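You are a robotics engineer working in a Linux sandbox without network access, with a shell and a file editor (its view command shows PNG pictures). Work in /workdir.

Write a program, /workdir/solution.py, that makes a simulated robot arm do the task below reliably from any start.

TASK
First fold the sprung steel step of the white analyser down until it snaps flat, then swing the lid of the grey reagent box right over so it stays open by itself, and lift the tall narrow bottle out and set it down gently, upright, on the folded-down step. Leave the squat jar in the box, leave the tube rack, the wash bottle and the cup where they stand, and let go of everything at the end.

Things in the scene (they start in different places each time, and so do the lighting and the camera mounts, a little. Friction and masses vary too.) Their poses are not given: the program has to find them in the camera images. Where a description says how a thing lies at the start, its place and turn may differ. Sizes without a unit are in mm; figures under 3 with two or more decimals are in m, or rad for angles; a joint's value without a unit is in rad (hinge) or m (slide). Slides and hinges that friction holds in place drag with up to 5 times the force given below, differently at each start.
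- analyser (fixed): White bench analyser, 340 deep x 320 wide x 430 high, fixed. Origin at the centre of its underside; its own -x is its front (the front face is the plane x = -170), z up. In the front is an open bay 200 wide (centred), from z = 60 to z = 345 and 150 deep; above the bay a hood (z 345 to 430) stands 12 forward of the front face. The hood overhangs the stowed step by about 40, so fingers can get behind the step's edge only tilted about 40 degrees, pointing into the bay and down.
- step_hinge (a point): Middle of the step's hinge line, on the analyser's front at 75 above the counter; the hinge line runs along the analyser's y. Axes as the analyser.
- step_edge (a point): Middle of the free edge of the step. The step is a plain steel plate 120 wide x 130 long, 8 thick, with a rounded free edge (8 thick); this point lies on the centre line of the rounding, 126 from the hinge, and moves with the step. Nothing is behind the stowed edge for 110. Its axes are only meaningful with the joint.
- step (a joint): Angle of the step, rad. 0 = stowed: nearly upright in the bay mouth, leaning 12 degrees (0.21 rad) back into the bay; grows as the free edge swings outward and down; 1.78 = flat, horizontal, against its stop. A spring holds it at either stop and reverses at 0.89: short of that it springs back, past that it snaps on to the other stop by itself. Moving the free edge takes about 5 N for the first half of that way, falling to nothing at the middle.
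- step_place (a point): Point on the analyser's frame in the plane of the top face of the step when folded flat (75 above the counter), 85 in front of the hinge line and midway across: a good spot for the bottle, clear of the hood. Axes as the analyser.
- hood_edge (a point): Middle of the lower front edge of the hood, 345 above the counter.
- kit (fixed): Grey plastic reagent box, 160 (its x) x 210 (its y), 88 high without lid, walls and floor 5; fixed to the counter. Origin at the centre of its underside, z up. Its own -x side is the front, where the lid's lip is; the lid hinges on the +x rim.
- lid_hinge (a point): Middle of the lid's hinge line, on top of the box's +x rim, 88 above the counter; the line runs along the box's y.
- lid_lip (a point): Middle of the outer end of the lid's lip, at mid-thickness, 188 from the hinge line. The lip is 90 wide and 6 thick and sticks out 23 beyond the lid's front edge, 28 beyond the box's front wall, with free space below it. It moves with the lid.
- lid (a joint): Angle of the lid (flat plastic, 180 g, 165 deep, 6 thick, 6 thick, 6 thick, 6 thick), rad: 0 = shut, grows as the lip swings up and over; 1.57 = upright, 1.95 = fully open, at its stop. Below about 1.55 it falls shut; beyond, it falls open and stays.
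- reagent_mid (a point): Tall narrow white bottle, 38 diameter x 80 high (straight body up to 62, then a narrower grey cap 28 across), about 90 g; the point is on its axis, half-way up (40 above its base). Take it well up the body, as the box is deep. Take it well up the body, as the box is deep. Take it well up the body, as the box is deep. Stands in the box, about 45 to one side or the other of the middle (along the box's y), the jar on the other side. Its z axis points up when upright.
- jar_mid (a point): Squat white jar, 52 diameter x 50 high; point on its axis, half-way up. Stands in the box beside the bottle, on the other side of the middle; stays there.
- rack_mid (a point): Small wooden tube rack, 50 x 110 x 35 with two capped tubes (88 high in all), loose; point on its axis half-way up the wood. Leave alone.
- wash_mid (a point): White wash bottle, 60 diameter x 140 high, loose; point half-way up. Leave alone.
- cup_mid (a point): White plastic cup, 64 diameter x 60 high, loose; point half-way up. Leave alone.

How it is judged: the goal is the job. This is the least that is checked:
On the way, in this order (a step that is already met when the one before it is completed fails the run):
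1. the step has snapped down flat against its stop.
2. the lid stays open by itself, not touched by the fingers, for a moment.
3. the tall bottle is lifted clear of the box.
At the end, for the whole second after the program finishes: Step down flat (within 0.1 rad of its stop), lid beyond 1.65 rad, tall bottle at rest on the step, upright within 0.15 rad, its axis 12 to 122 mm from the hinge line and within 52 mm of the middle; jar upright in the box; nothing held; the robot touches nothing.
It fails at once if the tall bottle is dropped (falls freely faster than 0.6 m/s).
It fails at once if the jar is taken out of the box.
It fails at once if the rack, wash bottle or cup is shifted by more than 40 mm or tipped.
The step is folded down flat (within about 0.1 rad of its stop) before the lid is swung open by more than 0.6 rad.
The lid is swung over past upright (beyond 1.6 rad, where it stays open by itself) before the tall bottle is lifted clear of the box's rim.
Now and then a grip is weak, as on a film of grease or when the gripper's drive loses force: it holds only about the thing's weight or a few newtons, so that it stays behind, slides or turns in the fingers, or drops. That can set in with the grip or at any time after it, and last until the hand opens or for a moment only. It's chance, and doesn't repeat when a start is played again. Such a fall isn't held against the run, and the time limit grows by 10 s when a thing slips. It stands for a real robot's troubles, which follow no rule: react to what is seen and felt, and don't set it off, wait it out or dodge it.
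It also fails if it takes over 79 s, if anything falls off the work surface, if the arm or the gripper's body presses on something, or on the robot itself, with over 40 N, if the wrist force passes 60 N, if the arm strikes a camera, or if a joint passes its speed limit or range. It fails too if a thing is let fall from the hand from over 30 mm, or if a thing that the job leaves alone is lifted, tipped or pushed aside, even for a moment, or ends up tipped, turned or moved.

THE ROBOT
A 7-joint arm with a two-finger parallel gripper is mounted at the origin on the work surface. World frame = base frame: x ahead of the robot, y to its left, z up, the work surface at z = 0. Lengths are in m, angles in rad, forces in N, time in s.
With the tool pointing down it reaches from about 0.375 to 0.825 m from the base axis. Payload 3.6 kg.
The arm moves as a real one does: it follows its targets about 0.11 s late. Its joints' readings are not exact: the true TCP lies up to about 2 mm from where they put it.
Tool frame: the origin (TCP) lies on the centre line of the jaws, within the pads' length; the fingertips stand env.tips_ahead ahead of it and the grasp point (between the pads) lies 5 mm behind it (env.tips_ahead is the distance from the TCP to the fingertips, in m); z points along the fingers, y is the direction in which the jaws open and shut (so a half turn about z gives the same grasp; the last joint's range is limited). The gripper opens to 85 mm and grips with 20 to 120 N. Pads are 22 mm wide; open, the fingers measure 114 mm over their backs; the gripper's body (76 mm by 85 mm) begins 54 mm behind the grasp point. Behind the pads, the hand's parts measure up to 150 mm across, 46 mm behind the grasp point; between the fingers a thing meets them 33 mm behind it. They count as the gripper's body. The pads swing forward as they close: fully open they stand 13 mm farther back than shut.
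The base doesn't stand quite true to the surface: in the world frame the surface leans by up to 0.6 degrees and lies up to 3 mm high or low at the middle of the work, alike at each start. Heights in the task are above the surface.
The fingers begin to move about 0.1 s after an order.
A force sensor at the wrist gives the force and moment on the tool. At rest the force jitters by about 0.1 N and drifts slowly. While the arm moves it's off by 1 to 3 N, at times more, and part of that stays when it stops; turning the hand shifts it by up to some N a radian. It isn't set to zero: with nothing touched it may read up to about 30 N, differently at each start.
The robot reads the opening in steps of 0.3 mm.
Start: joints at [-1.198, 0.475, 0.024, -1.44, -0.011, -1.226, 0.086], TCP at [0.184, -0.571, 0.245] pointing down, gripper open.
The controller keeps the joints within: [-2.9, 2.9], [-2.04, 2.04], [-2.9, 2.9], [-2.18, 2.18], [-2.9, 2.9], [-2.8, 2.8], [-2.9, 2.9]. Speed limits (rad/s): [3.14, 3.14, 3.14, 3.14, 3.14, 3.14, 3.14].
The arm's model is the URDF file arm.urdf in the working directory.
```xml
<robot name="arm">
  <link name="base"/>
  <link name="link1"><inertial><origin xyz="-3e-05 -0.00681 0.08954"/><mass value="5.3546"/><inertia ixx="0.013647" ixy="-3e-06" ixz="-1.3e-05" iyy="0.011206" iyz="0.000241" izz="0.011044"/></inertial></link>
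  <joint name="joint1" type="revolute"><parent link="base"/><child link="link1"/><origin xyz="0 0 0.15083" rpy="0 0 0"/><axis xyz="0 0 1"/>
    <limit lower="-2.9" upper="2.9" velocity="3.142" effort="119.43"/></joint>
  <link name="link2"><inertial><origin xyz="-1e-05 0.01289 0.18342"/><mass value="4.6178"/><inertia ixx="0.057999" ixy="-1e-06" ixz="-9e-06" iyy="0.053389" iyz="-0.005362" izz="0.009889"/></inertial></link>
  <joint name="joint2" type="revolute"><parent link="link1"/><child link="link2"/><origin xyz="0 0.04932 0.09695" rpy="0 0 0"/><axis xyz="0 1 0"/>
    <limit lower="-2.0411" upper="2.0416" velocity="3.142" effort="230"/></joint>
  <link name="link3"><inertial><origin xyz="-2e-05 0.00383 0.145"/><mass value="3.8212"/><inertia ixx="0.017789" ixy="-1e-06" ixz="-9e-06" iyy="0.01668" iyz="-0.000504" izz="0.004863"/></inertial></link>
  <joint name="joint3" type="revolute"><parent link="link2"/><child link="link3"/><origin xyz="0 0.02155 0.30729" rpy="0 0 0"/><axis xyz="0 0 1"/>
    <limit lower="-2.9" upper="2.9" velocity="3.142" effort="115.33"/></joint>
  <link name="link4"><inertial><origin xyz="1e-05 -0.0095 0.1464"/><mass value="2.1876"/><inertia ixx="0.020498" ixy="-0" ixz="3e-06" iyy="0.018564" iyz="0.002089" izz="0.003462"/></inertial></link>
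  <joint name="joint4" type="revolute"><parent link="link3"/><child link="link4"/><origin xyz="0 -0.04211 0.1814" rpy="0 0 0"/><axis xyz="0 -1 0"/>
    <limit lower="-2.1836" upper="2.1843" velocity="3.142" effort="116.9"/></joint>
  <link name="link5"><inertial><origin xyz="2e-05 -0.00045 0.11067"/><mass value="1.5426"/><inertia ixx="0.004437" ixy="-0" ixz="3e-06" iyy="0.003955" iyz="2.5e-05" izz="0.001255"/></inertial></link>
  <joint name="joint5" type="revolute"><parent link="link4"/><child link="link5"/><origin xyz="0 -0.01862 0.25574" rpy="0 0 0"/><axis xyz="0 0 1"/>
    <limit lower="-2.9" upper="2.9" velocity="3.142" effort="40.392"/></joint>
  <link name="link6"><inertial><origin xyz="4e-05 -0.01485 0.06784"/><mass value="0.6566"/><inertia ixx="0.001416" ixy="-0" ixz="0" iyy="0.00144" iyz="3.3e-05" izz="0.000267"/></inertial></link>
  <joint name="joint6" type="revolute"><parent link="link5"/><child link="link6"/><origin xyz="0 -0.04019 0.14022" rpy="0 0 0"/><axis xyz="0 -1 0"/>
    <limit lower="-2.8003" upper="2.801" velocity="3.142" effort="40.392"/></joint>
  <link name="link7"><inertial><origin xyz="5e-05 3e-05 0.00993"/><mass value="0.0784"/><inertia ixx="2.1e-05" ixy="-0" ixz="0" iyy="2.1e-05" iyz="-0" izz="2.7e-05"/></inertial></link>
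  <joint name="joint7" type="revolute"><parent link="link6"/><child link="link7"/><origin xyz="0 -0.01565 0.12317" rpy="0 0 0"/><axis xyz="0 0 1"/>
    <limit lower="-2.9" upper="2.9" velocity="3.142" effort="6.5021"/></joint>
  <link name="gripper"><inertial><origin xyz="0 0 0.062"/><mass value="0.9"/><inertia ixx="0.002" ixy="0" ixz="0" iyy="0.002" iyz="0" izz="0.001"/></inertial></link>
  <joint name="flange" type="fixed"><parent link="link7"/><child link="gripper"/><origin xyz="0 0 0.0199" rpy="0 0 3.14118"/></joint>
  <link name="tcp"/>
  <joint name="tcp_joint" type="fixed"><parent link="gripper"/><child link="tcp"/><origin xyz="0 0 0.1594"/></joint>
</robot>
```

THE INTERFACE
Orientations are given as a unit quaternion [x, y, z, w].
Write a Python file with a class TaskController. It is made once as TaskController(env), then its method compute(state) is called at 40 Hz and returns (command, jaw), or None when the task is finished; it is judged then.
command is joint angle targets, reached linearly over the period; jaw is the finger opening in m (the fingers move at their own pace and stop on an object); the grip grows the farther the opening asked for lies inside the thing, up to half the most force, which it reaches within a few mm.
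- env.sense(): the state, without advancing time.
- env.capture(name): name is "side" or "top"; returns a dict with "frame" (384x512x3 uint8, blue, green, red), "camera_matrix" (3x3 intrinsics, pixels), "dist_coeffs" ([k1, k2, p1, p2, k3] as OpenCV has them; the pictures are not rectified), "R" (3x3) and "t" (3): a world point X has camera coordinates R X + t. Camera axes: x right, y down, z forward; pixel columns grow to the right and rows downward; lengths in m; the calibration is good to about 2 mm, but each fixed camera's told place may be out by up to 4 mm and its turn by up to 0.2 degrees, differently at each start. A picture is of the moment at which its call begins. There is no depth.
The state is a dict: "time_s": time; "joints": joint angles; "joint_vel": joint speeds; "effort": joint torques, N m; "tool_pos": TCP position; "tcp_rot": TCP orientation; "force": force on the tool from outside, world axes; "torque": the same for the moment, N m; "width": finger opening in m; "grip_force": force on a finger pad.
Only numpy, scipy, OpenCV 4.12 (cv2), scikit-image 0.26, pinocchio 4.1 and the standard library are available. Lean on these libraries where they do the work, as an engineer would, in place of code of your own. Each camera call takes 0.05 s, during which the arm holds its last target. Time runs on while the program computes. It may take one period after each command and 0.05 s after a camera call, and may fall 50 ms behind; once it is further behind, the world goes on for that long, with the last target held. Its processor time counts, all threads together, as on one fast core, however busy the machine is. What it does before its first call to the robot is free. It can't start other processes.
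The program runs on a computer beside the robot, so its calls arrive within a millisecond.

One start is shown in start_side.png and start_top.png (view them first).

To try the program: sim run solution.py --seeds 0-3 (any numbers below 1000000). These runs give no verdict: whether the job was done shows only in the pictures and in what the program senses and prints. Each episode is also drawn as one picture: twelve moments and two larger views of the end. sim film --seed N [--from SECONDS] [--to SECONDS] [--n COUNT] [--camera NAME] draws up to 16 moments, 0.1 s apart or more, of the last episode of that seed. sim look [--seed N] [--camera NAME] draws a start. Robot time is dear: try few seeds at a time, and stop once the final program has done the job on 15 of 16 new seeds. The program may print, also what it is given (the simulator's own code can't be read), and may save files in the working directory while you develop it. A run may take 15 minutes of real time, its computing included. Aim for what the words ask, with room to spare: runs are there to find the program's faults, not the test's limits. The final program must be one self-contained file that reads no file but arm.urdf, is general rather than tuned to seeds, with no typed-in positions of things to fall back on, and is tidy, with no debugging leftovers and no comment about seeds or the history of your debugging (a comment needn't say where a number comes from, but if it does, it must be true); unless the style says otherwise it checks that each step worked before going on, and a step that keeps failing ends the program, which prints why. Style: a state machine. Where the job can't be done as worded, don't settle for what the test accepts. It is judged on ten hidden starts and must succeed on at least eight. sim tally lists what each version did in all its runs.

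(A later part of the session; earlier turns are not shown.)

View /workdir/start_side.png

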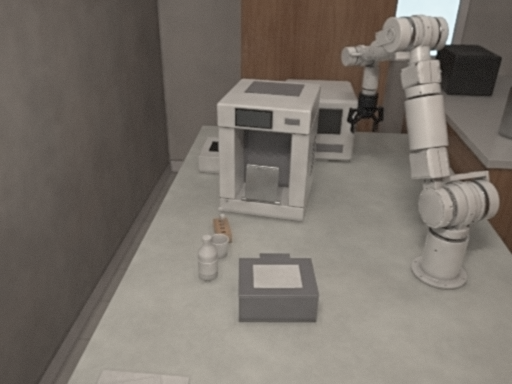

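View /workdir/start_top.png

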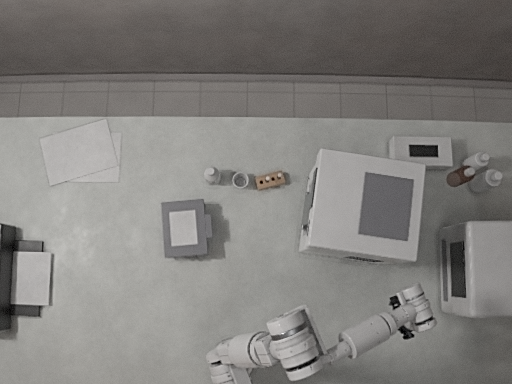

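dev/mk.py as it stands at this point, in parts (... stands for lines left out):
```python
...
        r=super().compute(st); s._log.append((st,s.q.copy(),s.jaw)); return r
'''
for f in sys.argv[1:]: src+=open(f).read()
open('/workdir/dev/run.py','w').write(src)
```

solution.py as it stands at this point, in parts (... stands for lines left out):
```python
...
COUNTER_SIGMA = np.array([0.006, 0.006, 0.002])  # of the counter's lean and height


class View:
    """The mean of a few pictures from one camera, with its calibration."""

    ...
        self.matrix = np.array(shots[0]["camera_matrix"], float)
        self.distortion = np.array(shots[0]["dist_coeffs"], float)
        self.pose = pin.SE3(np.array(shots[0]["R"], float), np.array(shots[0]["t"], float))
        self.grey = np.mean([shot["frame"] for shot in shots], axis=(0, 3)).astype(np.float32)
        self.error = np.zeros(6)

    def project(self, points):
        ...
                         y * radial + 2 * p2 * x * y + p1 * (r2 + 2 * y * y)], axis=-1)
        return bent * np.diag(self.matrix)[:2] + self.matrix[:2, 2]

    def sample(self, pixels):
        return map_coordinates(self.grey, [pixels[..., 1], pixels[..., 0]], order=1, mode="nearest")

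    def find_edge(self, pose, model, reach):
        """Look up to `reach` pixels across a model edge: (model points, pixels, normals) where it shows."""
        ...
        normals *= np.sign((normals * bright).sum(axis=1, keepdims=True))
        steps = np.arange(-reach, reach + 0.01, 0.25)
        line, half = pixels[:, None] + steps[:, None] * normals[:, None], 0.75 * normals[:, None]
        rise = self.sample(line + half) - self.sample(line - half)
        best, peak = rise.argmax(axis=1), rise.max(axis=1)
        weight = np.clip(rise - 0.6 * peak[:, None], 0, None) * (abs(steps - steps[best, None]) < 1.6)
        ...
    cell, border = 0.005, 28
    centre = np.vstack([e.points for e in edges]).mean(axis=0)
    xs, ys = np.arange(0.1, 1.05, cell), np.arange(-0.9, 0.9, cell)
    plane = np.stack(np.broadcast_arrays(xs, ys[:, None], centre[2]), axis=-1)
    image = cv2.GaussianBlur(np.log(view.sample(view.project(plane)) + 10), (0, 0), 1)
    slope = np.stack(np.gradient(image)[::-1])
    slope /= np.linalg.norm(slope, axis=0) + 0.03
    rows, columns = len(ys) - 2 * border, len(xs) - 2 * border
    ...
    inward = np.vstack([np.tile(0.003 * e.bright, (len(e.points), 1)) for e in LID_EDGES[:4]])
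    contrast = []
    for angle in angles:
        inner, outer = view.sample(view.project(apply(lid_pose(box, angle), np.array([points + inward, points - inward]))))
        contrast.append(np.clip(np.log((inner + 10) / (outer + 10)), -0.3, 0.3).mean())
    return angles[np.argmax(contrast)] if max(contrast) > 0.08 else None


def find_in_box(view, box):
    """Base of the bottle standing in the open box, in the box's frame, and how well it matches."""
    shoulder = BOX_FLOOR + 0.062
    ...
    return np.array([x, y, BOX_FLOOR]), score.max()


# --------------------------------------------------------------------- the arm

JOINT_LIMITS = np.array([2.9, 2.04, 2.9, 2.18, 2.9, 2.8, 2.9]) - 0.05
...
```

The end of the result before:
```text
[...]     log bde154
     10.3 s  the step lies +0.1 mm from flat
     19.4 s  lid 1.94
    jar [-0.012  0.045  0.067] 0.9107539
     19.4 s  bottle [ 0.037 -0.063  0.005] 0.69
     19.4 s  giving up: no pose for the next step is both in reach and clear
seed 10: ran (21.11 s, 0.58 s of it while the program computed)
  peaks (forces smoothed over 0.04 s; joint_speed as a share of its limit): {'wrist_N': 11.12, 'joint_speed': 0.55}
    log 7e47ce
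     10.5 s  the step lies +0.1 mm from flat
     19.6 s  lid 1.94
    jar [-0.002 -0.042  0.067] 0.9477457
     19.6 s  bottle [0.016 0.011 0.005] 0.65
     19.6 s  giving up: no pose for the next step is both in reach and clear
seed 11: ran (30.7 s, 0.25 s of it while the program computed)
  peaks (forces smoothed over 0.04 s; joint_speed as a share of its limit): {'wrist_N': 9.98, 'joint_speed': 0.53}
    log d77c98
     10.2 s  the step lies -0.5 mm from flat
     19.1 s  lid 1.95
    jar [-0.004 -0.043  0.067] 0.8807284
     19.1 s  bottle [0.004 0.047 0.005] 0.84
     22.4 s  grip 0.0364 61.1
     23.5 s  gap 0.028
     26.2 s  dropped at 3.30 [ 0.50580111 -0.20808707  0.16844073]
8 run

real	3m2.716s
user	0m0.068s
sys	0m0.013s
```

```bash
cd /workdir; cat > dev/ld.py <<'E'
import sys,pickle,cv2,numpy as np,pinocchio as pin; sys.path.insert(0,'/workdir')
import solution as S
def load(f):
    d=pickle.load(open(f'/workdir/data/r{f}.pkl','rb'))
    d['A'],d['B'],d['C']=[pin.SE3(p) for p in d['poses']]
    ts=sorted({t for t,_,_ in d['shots']}); d['looks']=[]
    for t in ts:
        V={}
        for cam in S.CAMERAS:
            sh=[c for u,n,c in d['shots'] if u==t and n==cam]
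            if sh: V[cam]=S.View(sh); V[cam].error=d['err'][cam]; V[cam].col=np.mean([c['frame'] for c in sh],0)
        d['looks'].append(V)
    return d
def crop(V,cam,centre,hw,hh,k):
    u=V[cam].project(centre).astype(int); im=cv2.getRectSubPix(V[cam].col.astype(np.float32),(2*hw,2*hh),(float(u[0]),float(u[1])))
    return cv2.resize(im*1.2,None,fx=k,fy=k,interpolation=2).clip(0,255).astype(np.uint8)
E
python3 - <<'E'
import sys; sys.path.insert(0,'dev')
from ld import *
o=[]
for f in 'a8063c 831362 35bebb 8f60c4 d77c98'.split():
    d=load(f);c=np.array([.53,0.0,0]);V=d['looks'][-1]
    o.append(np.hstack([crop(V,'top',c,130,50,3),crop(V,'side',c+[0,0,.05],110,75,2)]))
cv2.imwrite('pics/z.png',np.vstack(o))
o=[]
for f in 'a8063c 831362 35bebb dc619c 8f60c4 bde154 7e47ce d77c98'.split():
    d=load(f);V=d['looks'][1];c=S.apply(d['B'],np.array([0,0,.06]))
    o.append(np.vstack([crop(V,'top',c,30,32,7),crop(V,'side',c+[0,.1,.08],70,50,3)]))
cv2.imwrite('pics/y.png',np.vstack([np.hstack(o[:4]),np.hstack(o[4:])]))
E
```

View /workdir/pics/z.png

View /workdir/pics/y.png

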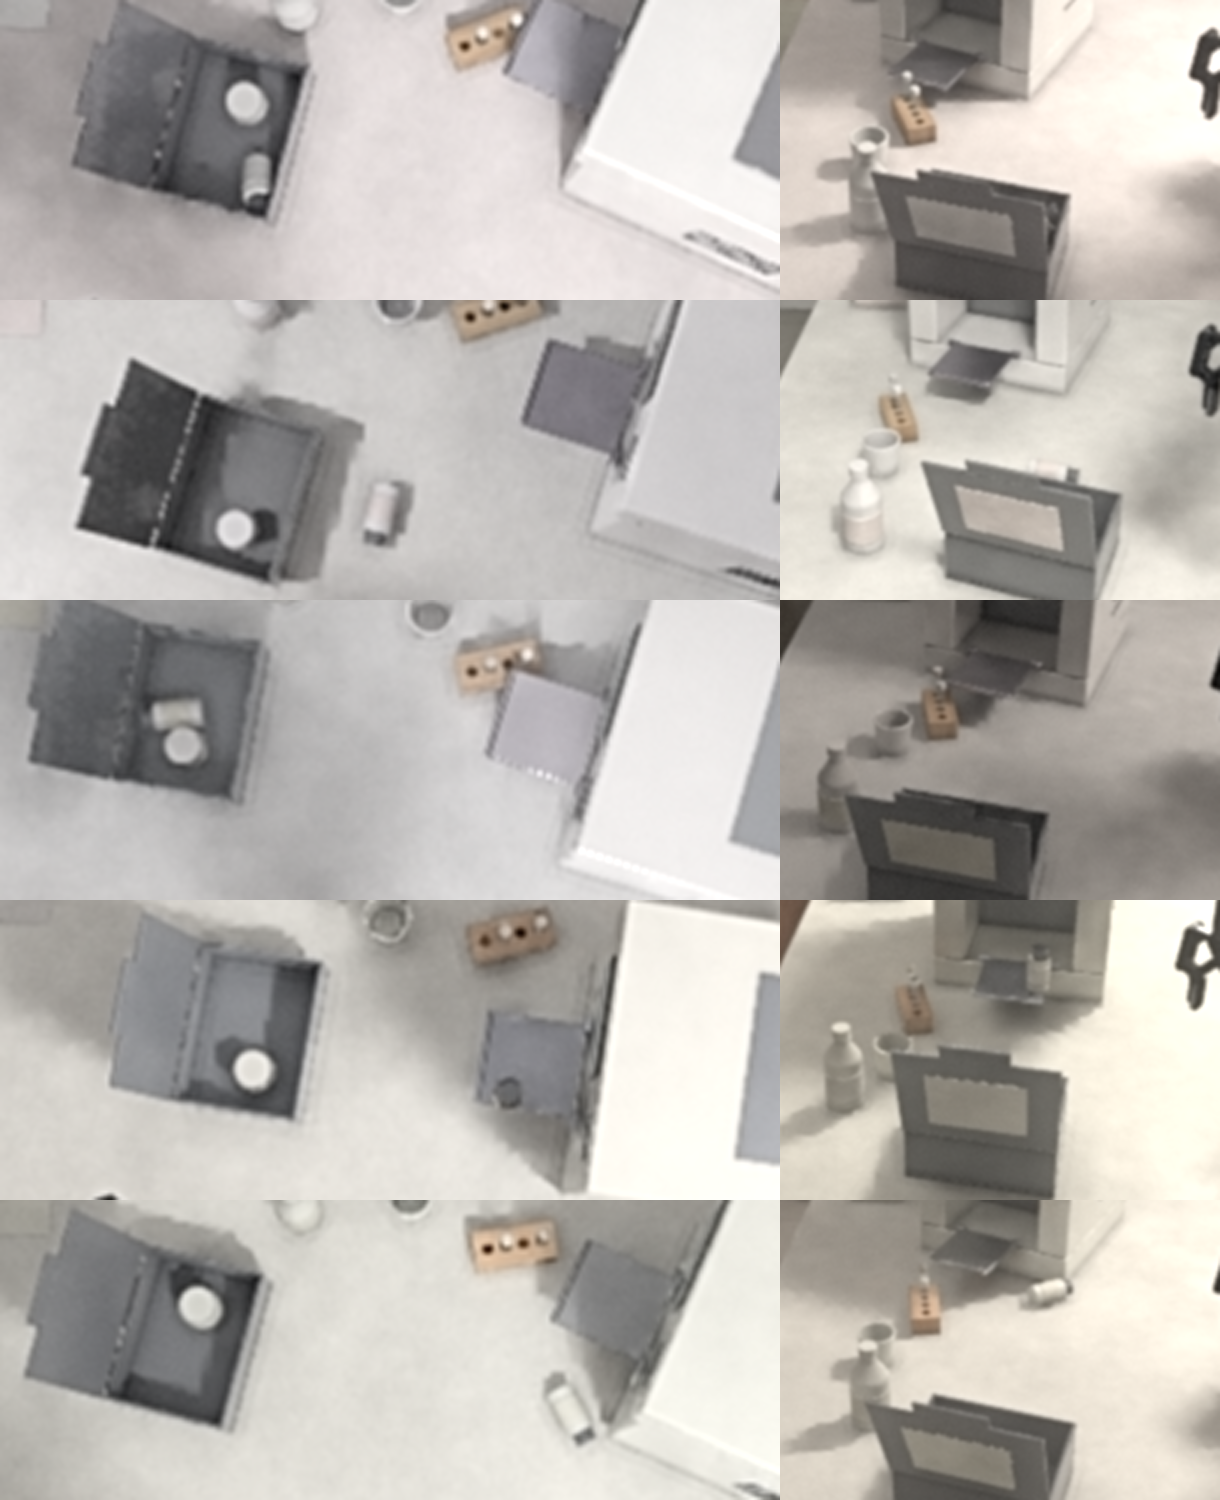

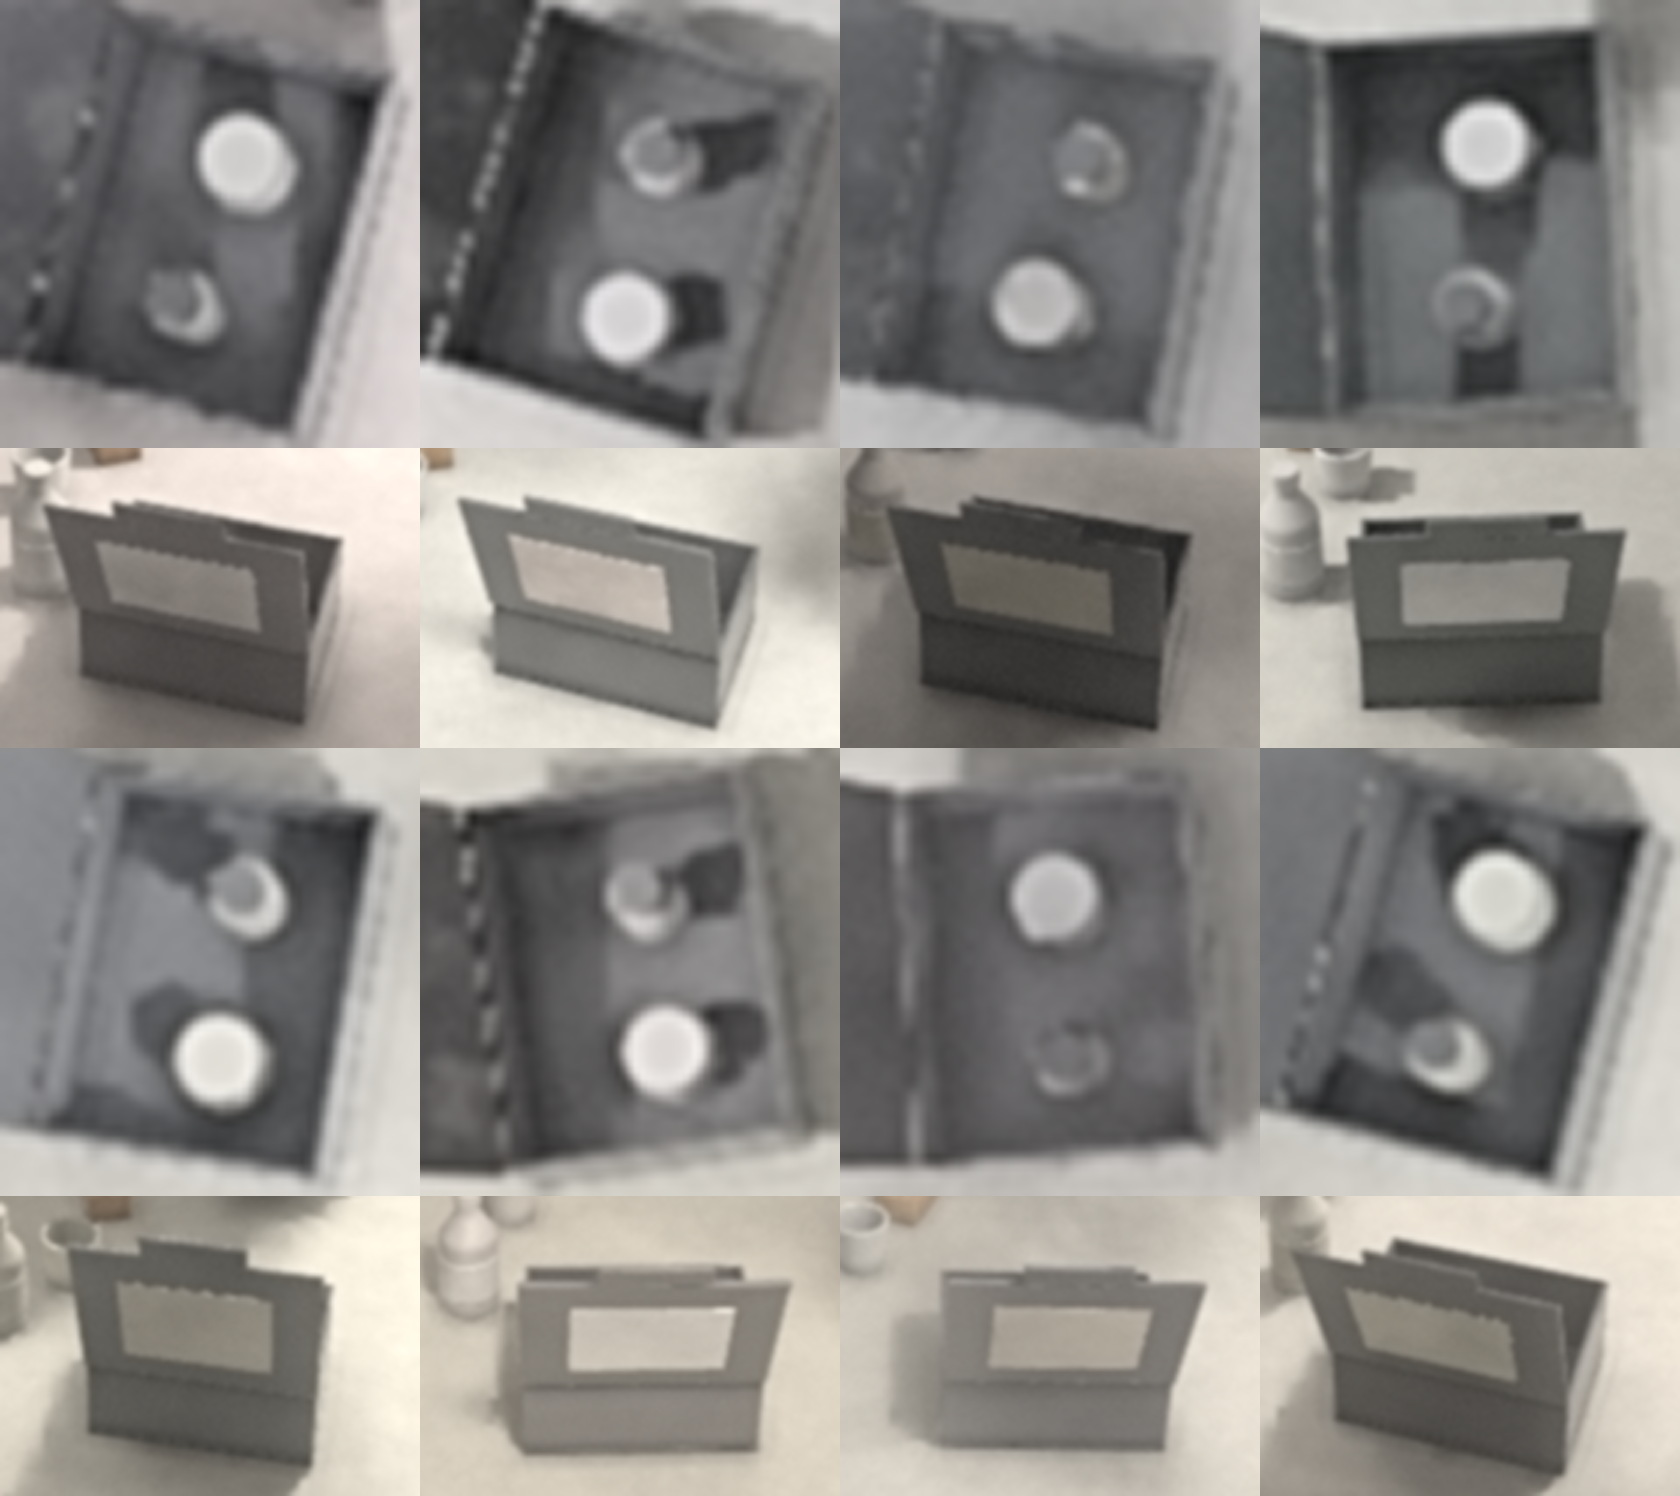

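```bash
cd /workdir; python3 - <<'E'
s=open('solution.py').read()
def rep(a,b):
    global s
    assert s.count(a)==1,a
    s=s.replace(a,b)
rep("""        self.grey = np.mean([shot["frame"] for shot in shots], axis=(0, 3)).astype(np.float32)
""","""        self.eye = self.pose.inverse().translation
        self.colour = np.mean([shot["frame"] for shot in shots], axis=0, dtype=np.float32)
        self.grey = self.colour.mean(axis=2)
        self.log = np.log(self.grey + 10)
""")
rep("""    def sample(self, pixels):
        return map_coordinates(self.grey, [pixels[..., 1], pixels[..., 0]], order=1, mode="nearest")
""","""    def read(self, image, points):
        \"\"\"The values of an image from this camera at world points.\"\"\"
        return sample(image, self.project(points))
""")
rep("self.sample(line + half) - self.sample(line - half)","sample(self.grey, line + half) - sample(self.grey, line - half)")
rep("""class View:""","""def sample(image, pixels):
    return map_coordinates(image, [pixels[..., 1], pixels[..., 0]], order=1, mode="nearest")


def grid(xs, ys, z):
    return np.stack(np.broadcast_arrays(xs, ys[:, None], z), axis=-1)


class View:""")
rep("""    plane = np.stack(np.broadcast_arrays(xs, ys[:, None], centre[2]), axis=-1)
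    image = cv2.GaussianBlur(np.log(view.sample(view.project(plane)) + 10), (0, 0), 1)
""","""    image = cv2.GaussianBlur(view.read(view.log, grid(xs, ys, centre[2])), (0, 0), 1)
""")
rep("""        inner, outer = view.sample(view.project(apply(lid_pose(box, angle), np.array([points + inward, points - inward]))))
        contrast.append(np.clip(np.log((inner + 10) / (outer + 10)), -0.3, 0.3).mean())
""","""        inner, outer = view.read(view.log, apply(lid_pose(box, angle), points + [inward, -inward]))
        contrast.append(np.clip(inner - outer, -0.3, 0.3).mean())
""")
a=s.index("def find_in_box"); b=s.index("# --------------------------------------------------------------------- the arm")
s=s[:a]+'''def arc(height, radius, angles, end):
    """Outline marks on a round thing: rows of (height, radius, angle, which way its end faces).

    Angles 0 and pi lie on its two sides as a camera sees it, and pi / 2 towards its base.
    """
    return np.array([(height / 1000, radius / 1000, angle, end) for angle in angles])


SIDES, LOWER = (0, np.pi), np.linspace(0.4, np.pi - 0.4, 6)
BODY_MARKS = np.vstack([arc(-40, 19, LOWER, -1), *[arc(h, 19, SIDES, 0) for h in (-30, -15, 0, 15)],
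                        arc(20, 19, -LOWER[[0, 1, -2, -1]], 0)])
NECK_MARKS = arc(24, 14, LOWER, -1)
CAP_MARKS = np.vstack([arc(40, 14, -LOWER, 1), arc(33, 14, SIDES, 0)])
JAR_MARKS = arc(0, 26, [*LOWER, *-LOWER], 0)
CUP_MARKS = np.vstack([arc(60, 32, [*LOWER, *-LOWER], 0), arc(40, 30, SIDES, 0), arc(20, 29, SIDES, 0)])
WASH_MARKS = np.vstack([arc(0, 30, LOWER, -1), *[arc(h, 30, SIDES, 0) for h in (20, 45, 70)],
                        arc(140, 13, [*LOWER, *-LOWER], 0)])


def outline_contrast(view, image, centres, axis, marks):
    """How much brighter the image is just inside each mark than just outside, for each centre."""
    height, radius, angle, end = marks.T[..., None]
    sight = view.eye - centres[:, None]
    sideways = unit(np.cross(axis, sight))
    baseward = np.cross(sideways, axis) * np.sign(sight @ axis)[..., None]
    radial = np.cos(angle) * sideways + np.sin(angle) * baseward
    points, outward = centres[:, None] + height * axis + radius * radial, 0.003 * (radial + end * axis)
    return view.read(image, points - outward) - view.read(image, points + outward)


# The middle of the bottle, its axis from base to cap, and how well that fits the pictures.
Sighting = namedtuple("Sighting", "middle axis score")


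def fit_bottle(score, spots, may_lie):
    """Maximise score(middles, axis, softness) over the bottle's rests on the spots of a level surface."""
    def best(spots, headings, softness):
        found = []
        for heading in headings:
            axis = EZ if heading is None else turn(heading * EZ) @ EX
            middles = spots + (BOTTLE_HEIGHT if heading is None else BOTTLE_WIDTH) / 2 * EZ
            scores = score(middles, axis, softness)
            found.append((scores.max(), spots[scores.argmax()], heading, middles[scores.argmax()], axis))
        return max(found, key=lambda entry: entry[0])

    sightings = []
    for headings in [[None]] + [np.arange(0, 2 * np.pi, np.pi / 10)] * may_lie:
        _, spot, heading, _, _ = best(spots, headings, 0.12)
        nearby = spot + grid(*[np.arange(-5, 6) / 1000] * 2, 0).reshape(-1, 3)
        headings = [None] if heading is None else heading + np.linspace(-0.2, 0.2, 9)
        *_, middle, axis = best(nearby, headings, 0.25)
        sightings.append(Sighting(middle, axis, score(middle[None], axis, 0.12)[0]))
    return max(sightings, key=lambda sighting: sighting.score)


def find_jar(view, box):
    """The middle of the jar's top."""
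    spots = apply(box, grid(np.arange(-50, 51, 2) / 1000, np.arange(-76, 77, 2) / 1000, 0.055).reshape(-1, 3))
    contrast = outline_contrast(view, view.log, spots, EZ, JAR_MARKS)
    return spots[np.tanh(contrast / 0.3).mean(axis=1).argmax()]


def find_bottle_in_box(view, box, jar, may_lie):
    """In the dark box the bottle's body is brighter than both its surroundings and its cap."""
    def score(middles, axis, softness):
        body, neck = (np.tanh(outline_contrast(view, view.log, middles, axis, marks) / softness).mean(axis=1)
                      for marks in (BODY_MARKS, NECK_MARKS))
        clear_of_jar = np.linalg.norm((middles - jar)[:, :2], axis=1) > 0.038
        return (0.65 * body - 0.35 * neck) * clear_of_jar

    spots = grid(np.arange(-56, 57, 4) / 1000, np.arange(-80, 81, 4) / 1000, BOX_FLOOR).reshape(-1, 3)
    return fit_bottle(score, apply(box, spots), may_lie)


def find_bottle_by_change(views, earlier, spots):
    """Among spots on a surface, find the bottle by what it has changed since the earlier views."""
    change = {camera: views[camera].log - earlier[camera].log for camera in CAMERAS}
    change = {camera: image - np.median(image) for camera, image in change.items()}

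    def score(middles, axis, softness):
        total = 0
        for camera, weight in (("top", 0.6), ("side", 0.4)):
            body, neck, cap = (np.tanh(outline_contrast(views[camera], change[camera], middles, axis, marks)
                                       / softness) for marks in (BODY_MARKS, NECK_MARKS, CAP_MARKS))
            total += weight * (0.5 * abs(body).mean(axis=1) - 0.3 * neck.mean(axis=1) - 0.2 * cap.mean(axis=1))
        return total

    activity = cv2.GaussianBlur(abs(change["top"] - cv2.GaussianBlur(change["top"], (0, 0), 3)), (0, 0), 4)
    likeliest = np.argsort(views["top"].read(activity, spots + 0.03 * EZ))[-500:]
    return fit_bottle(score, spots[likeliest], may_lie=True)


def find_loose_things(views, spots):
    """The rack, the cup and the wash bottle among spots on the counter, as solid blocks."""
    blocks = {}
    for name, marks, corners in (("cup", CUP_MARKS, mm([-35, -35, 0], [35, 35, 60])),
                                 ("wash bottle", WASH_MARKS, mm([-35, -35, 0], [35, 35, 140]))):
        score = sum(np.tanh(abs(outline_contrast(view, view.log, spots, EZ, marks)) / 0.06).mean(axis=1)
                    for view in views.values())
        blocks[name] = (pin.SE3(np.eye(3), spots[score.argmax()]), corners)
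    blue, _, red = np.moveaxis(views["top"].colour + 10, 2, 0)
    wood = spots[views["top"].read(red / blue, spots + 0.035 * EZ) > 1.3]
    if len(wood) > 20:
        (x, y), size, degrees = cv2.minAreaRect(wood[:, :2].astype(np.float32))
        half = np.array(size) / 2 + 0.005
        blocks["rack"] = (pin.SE3(turn(np.radians(degrees) * EZ), np.array([x, y, 0.0])),
                          np.array([[*-half, 0], [*half, 0.088]]))
    return blocks


def counter_spots(analyser, box, counter):
    """Spots on the open counter within the arm's reach, between and beside the analyser and the box."""
    low, high = sorted([analyser.translation[1], box.translation[1]])
    spots = apply(counter, grid(np.arange(0.25, 0.85, 0.005), np.arange(low, high + 0.15, 0.005), 0))
    for pose, half in ((analyser, mm(185, 175)), (box, mm(95, 120))):
        spots = spots[(abs(apply(pose.inverse(), spots)[..., :2]) > half).any(axis=-1)]
    return spots


def step_spots(analyser):
    return apply(analyser, grid(np.arange(-298, -174, 4) / 1000, np.arange(-56, 57, 4) / 1000, STEP_TOP).reshape(-1, 3))


'''+s[b:]
open('solution.py','w').write(s)
E
cat > dev/tf.py <<'E'
import sys,glob,time; sys.path.insert(0,'/workdir/dev')
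from ld import *
np.set_printoptions(suppress=True,precision=3,linewidth=200)
def draw(V,cam,sg,centre,hw,hh,k,extra=()):
    im=crop(V,cam,centre,hw,hh,k);u0=V[cam].project(centre).astype(int)
    P=lambda p:tuple(((V[cam].project(p)-u0+[hw,hh])*k).astype(int).tolist())
    cv2.line(im,P(sg.middle-.04*sg.axis),P(sg.middle+.04*sg.axis),(0,0,255),1);cv2.circle(im,P(sg.middle+.04*sg.axis),3,(0,255,0),-1)
    for pose,c in extra:
        q=[P(S.apply(pose,np.array([c[i,0],c[j,1],c[1,2]/2]))) for i,j in((0,0),(0,1),(1,1),(1,0))]
        cv2.polylines(im,[np.array(q)],1,(255,0,0))
    return im
o=[];o2=[]
for f in (sys.argv[1:] or [g[15:-4] for g in sorted(glob.glob('/workdir/data/r*.pkl'))]):
    d=load(f);A,B,C=d['A'],d['B'],d['C']
    if len(d['looks'])<2: continue
    R=d['looks'][1];jar=S.find_jar(R['top'],B);s=S.find_bottle_in_box(R['top'],B,jar,False);s2=S.find_bottle_in_box(R['top'],B,jar,True)
    print(f,'jar',S.apply(B.inverse(),jar),'bottle',S.apply(B.inverse(),s.middle),round(s.score,2),round(s2.score,2))
    o2.append(draw(R,'top',s,S.apply(B,np.array([0,0,.06])),24,28,6))
    for V in d['looks'][2:] or [R]:
        t=time.process_time();jar=S.find_jar(V['top'],B);sp=S.counter_spots(A,B,C)
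        r=[S.find_bottle_in_box(V['top'],B,jar,True),S.find_bottle_by_change(V,R,S.step_spots(A)),S.find_bottle_by_change(V,R,sp)]
        t1=time.process_time();L=S.find_loose_things(R,sp)
        print('    ',[(round(float(x.score),2),'U' if x.axis[2] else 'L') for x in r],round(t1-t,2),round(time.process_time()-t1,2),S.apply(A.inverse(),r[1].middle))
        o.append(draw(V,'top',max(r,key=lambda x:x.score),np.array([.58,0.02,0]),100,62,3,L.values()))
def tile(o,n):
    o=o+[0*o[0]]*(-len(o)%n); return np.vstack([np.hstack(o[i:i+n]) for i in range(0,len(o),n)])
cv2.imwrite('/workdir/pics/z.png',tile(o,3));cv2.imwrite('/workdir/pics/y.png',tile(o2,6))
E
OMP_NUM_THREADS=1 python3 dev/tf.py
```

View /workdir/pics/z.png

View /workdir/pics/y.png

```text
24307.354 jar [-0.002  0.048  0.055] bottle [ 0.004 -0.048  0.045] 0.8 0.8
     [(0.8, 'U'), (0.0, 'U'), (0.0, 'U')] 0.92 1.03 [-0.184 -0.01   0.115]
24307.563 jar [-0.006 -0.042  0.055] bottle [-0.002  0.041  0.045] 0.71 0.71
     [(0.71, 'U'), (0.0, 'U'), (0.0, 'U')] 0.85 0.56 [-0.185 -0.013  0.115]
24478.648 jar [-0.002  0.048  0.055] bottle [ 0.004 -0.048  0.045] 0.8 0.8
     [(0.61, 'L'), (0.83, 'U'), (0.59, 'U')] 0.88 0.84 [-0.258 -0.     0.115]
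24478.746 jar [0.002 0.042 0.055] bottle [-0.017 -0.072  0.045] 0.51 0.84
     [(0.6, 'L'), (0.8, 'U'), (0.43, 'U')] 0.85 0.46 [-0.251 -0.003  0.115]
24479.136 jar [-0.006 -0.042  0.055] bottle [-0.002  0.042  0.045] 0.71 0.71
     [(0.63, 'L'), (0.76, 'U'), (0.49, 'U')] 0.82 0.56 [-0.256  0.004  0.115]
35bebb jar [0.    0.042 0.055] bottle [-0.013 -0.04   0.045] 0.84 0.84
     [(0.91, 'L'), (0.13, 'L'), (0.36, 'L')] 0.84 0.44 [-0.187 -0.022  0.094]
7e47ce jar [-0.002 -0.042  0.055] bottle [-0.004  0.049  0.045] 0.57 0.67
     [(0.67, 'L'), (0.0, 'U'), (0.0, 'U')] 0.89 0.61 [-0.184 -0.011  0.115]
831362 jar [-0.012  0.05   0.055] bottle [-0.    -0.039  0.045] 0.65 0.79
     [(0.6, 'L'), (0.12, 'L'), (0.75, 'L')] 0.93 0.54 [-0.187 -0.031  0.094]
8f60c4 jar [-0.014  0.046  0.055] bottle [-0.009 -0.047  0.045] 0.99 0.99
     [(0.63, 'L'), (0.69, 'U'), (0.45, 'U')] 0.9 0.39 [-0.261 -0.048  0.115]
a8063c jar [-0.01  -0.04   0.055] bottle [0.006 0.045 0.045] 0.95 0.95
     [(0.85, 'L'), (0.14, 'L'), (0.33, 'L')] 0.92 0.46 [-0.198  0.004  0.094]
bde154 jar [-0.01   0.046  0.055] bottle [-0.015 -0.042  0.045] 0.61 0.76
     [(0.76, 'L'), (0.0, 'U'), (0.0, 'U')] 0.9 0.53 [-0.185 -0.012  0.115]
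d77c98 jar [-0.006 -0.044  0.055] bottle [0.007 0.046 0.045] 0.99 0.99
     [(0.56, 'L'), (0.14, 'U'), (0.71, 'L')] 0.92 0.71 [-0.186 -0.005  0.115]
dc619c jar [-0.008 -0.048  0.055] bottle [0.003 0.046 0.045] 0.64 0.7
     [(0.7, 'L'), (0.0, 'U'), (0.0, 'U')] 0.88 0.44 [-0.184 -0.011  0.115]
```

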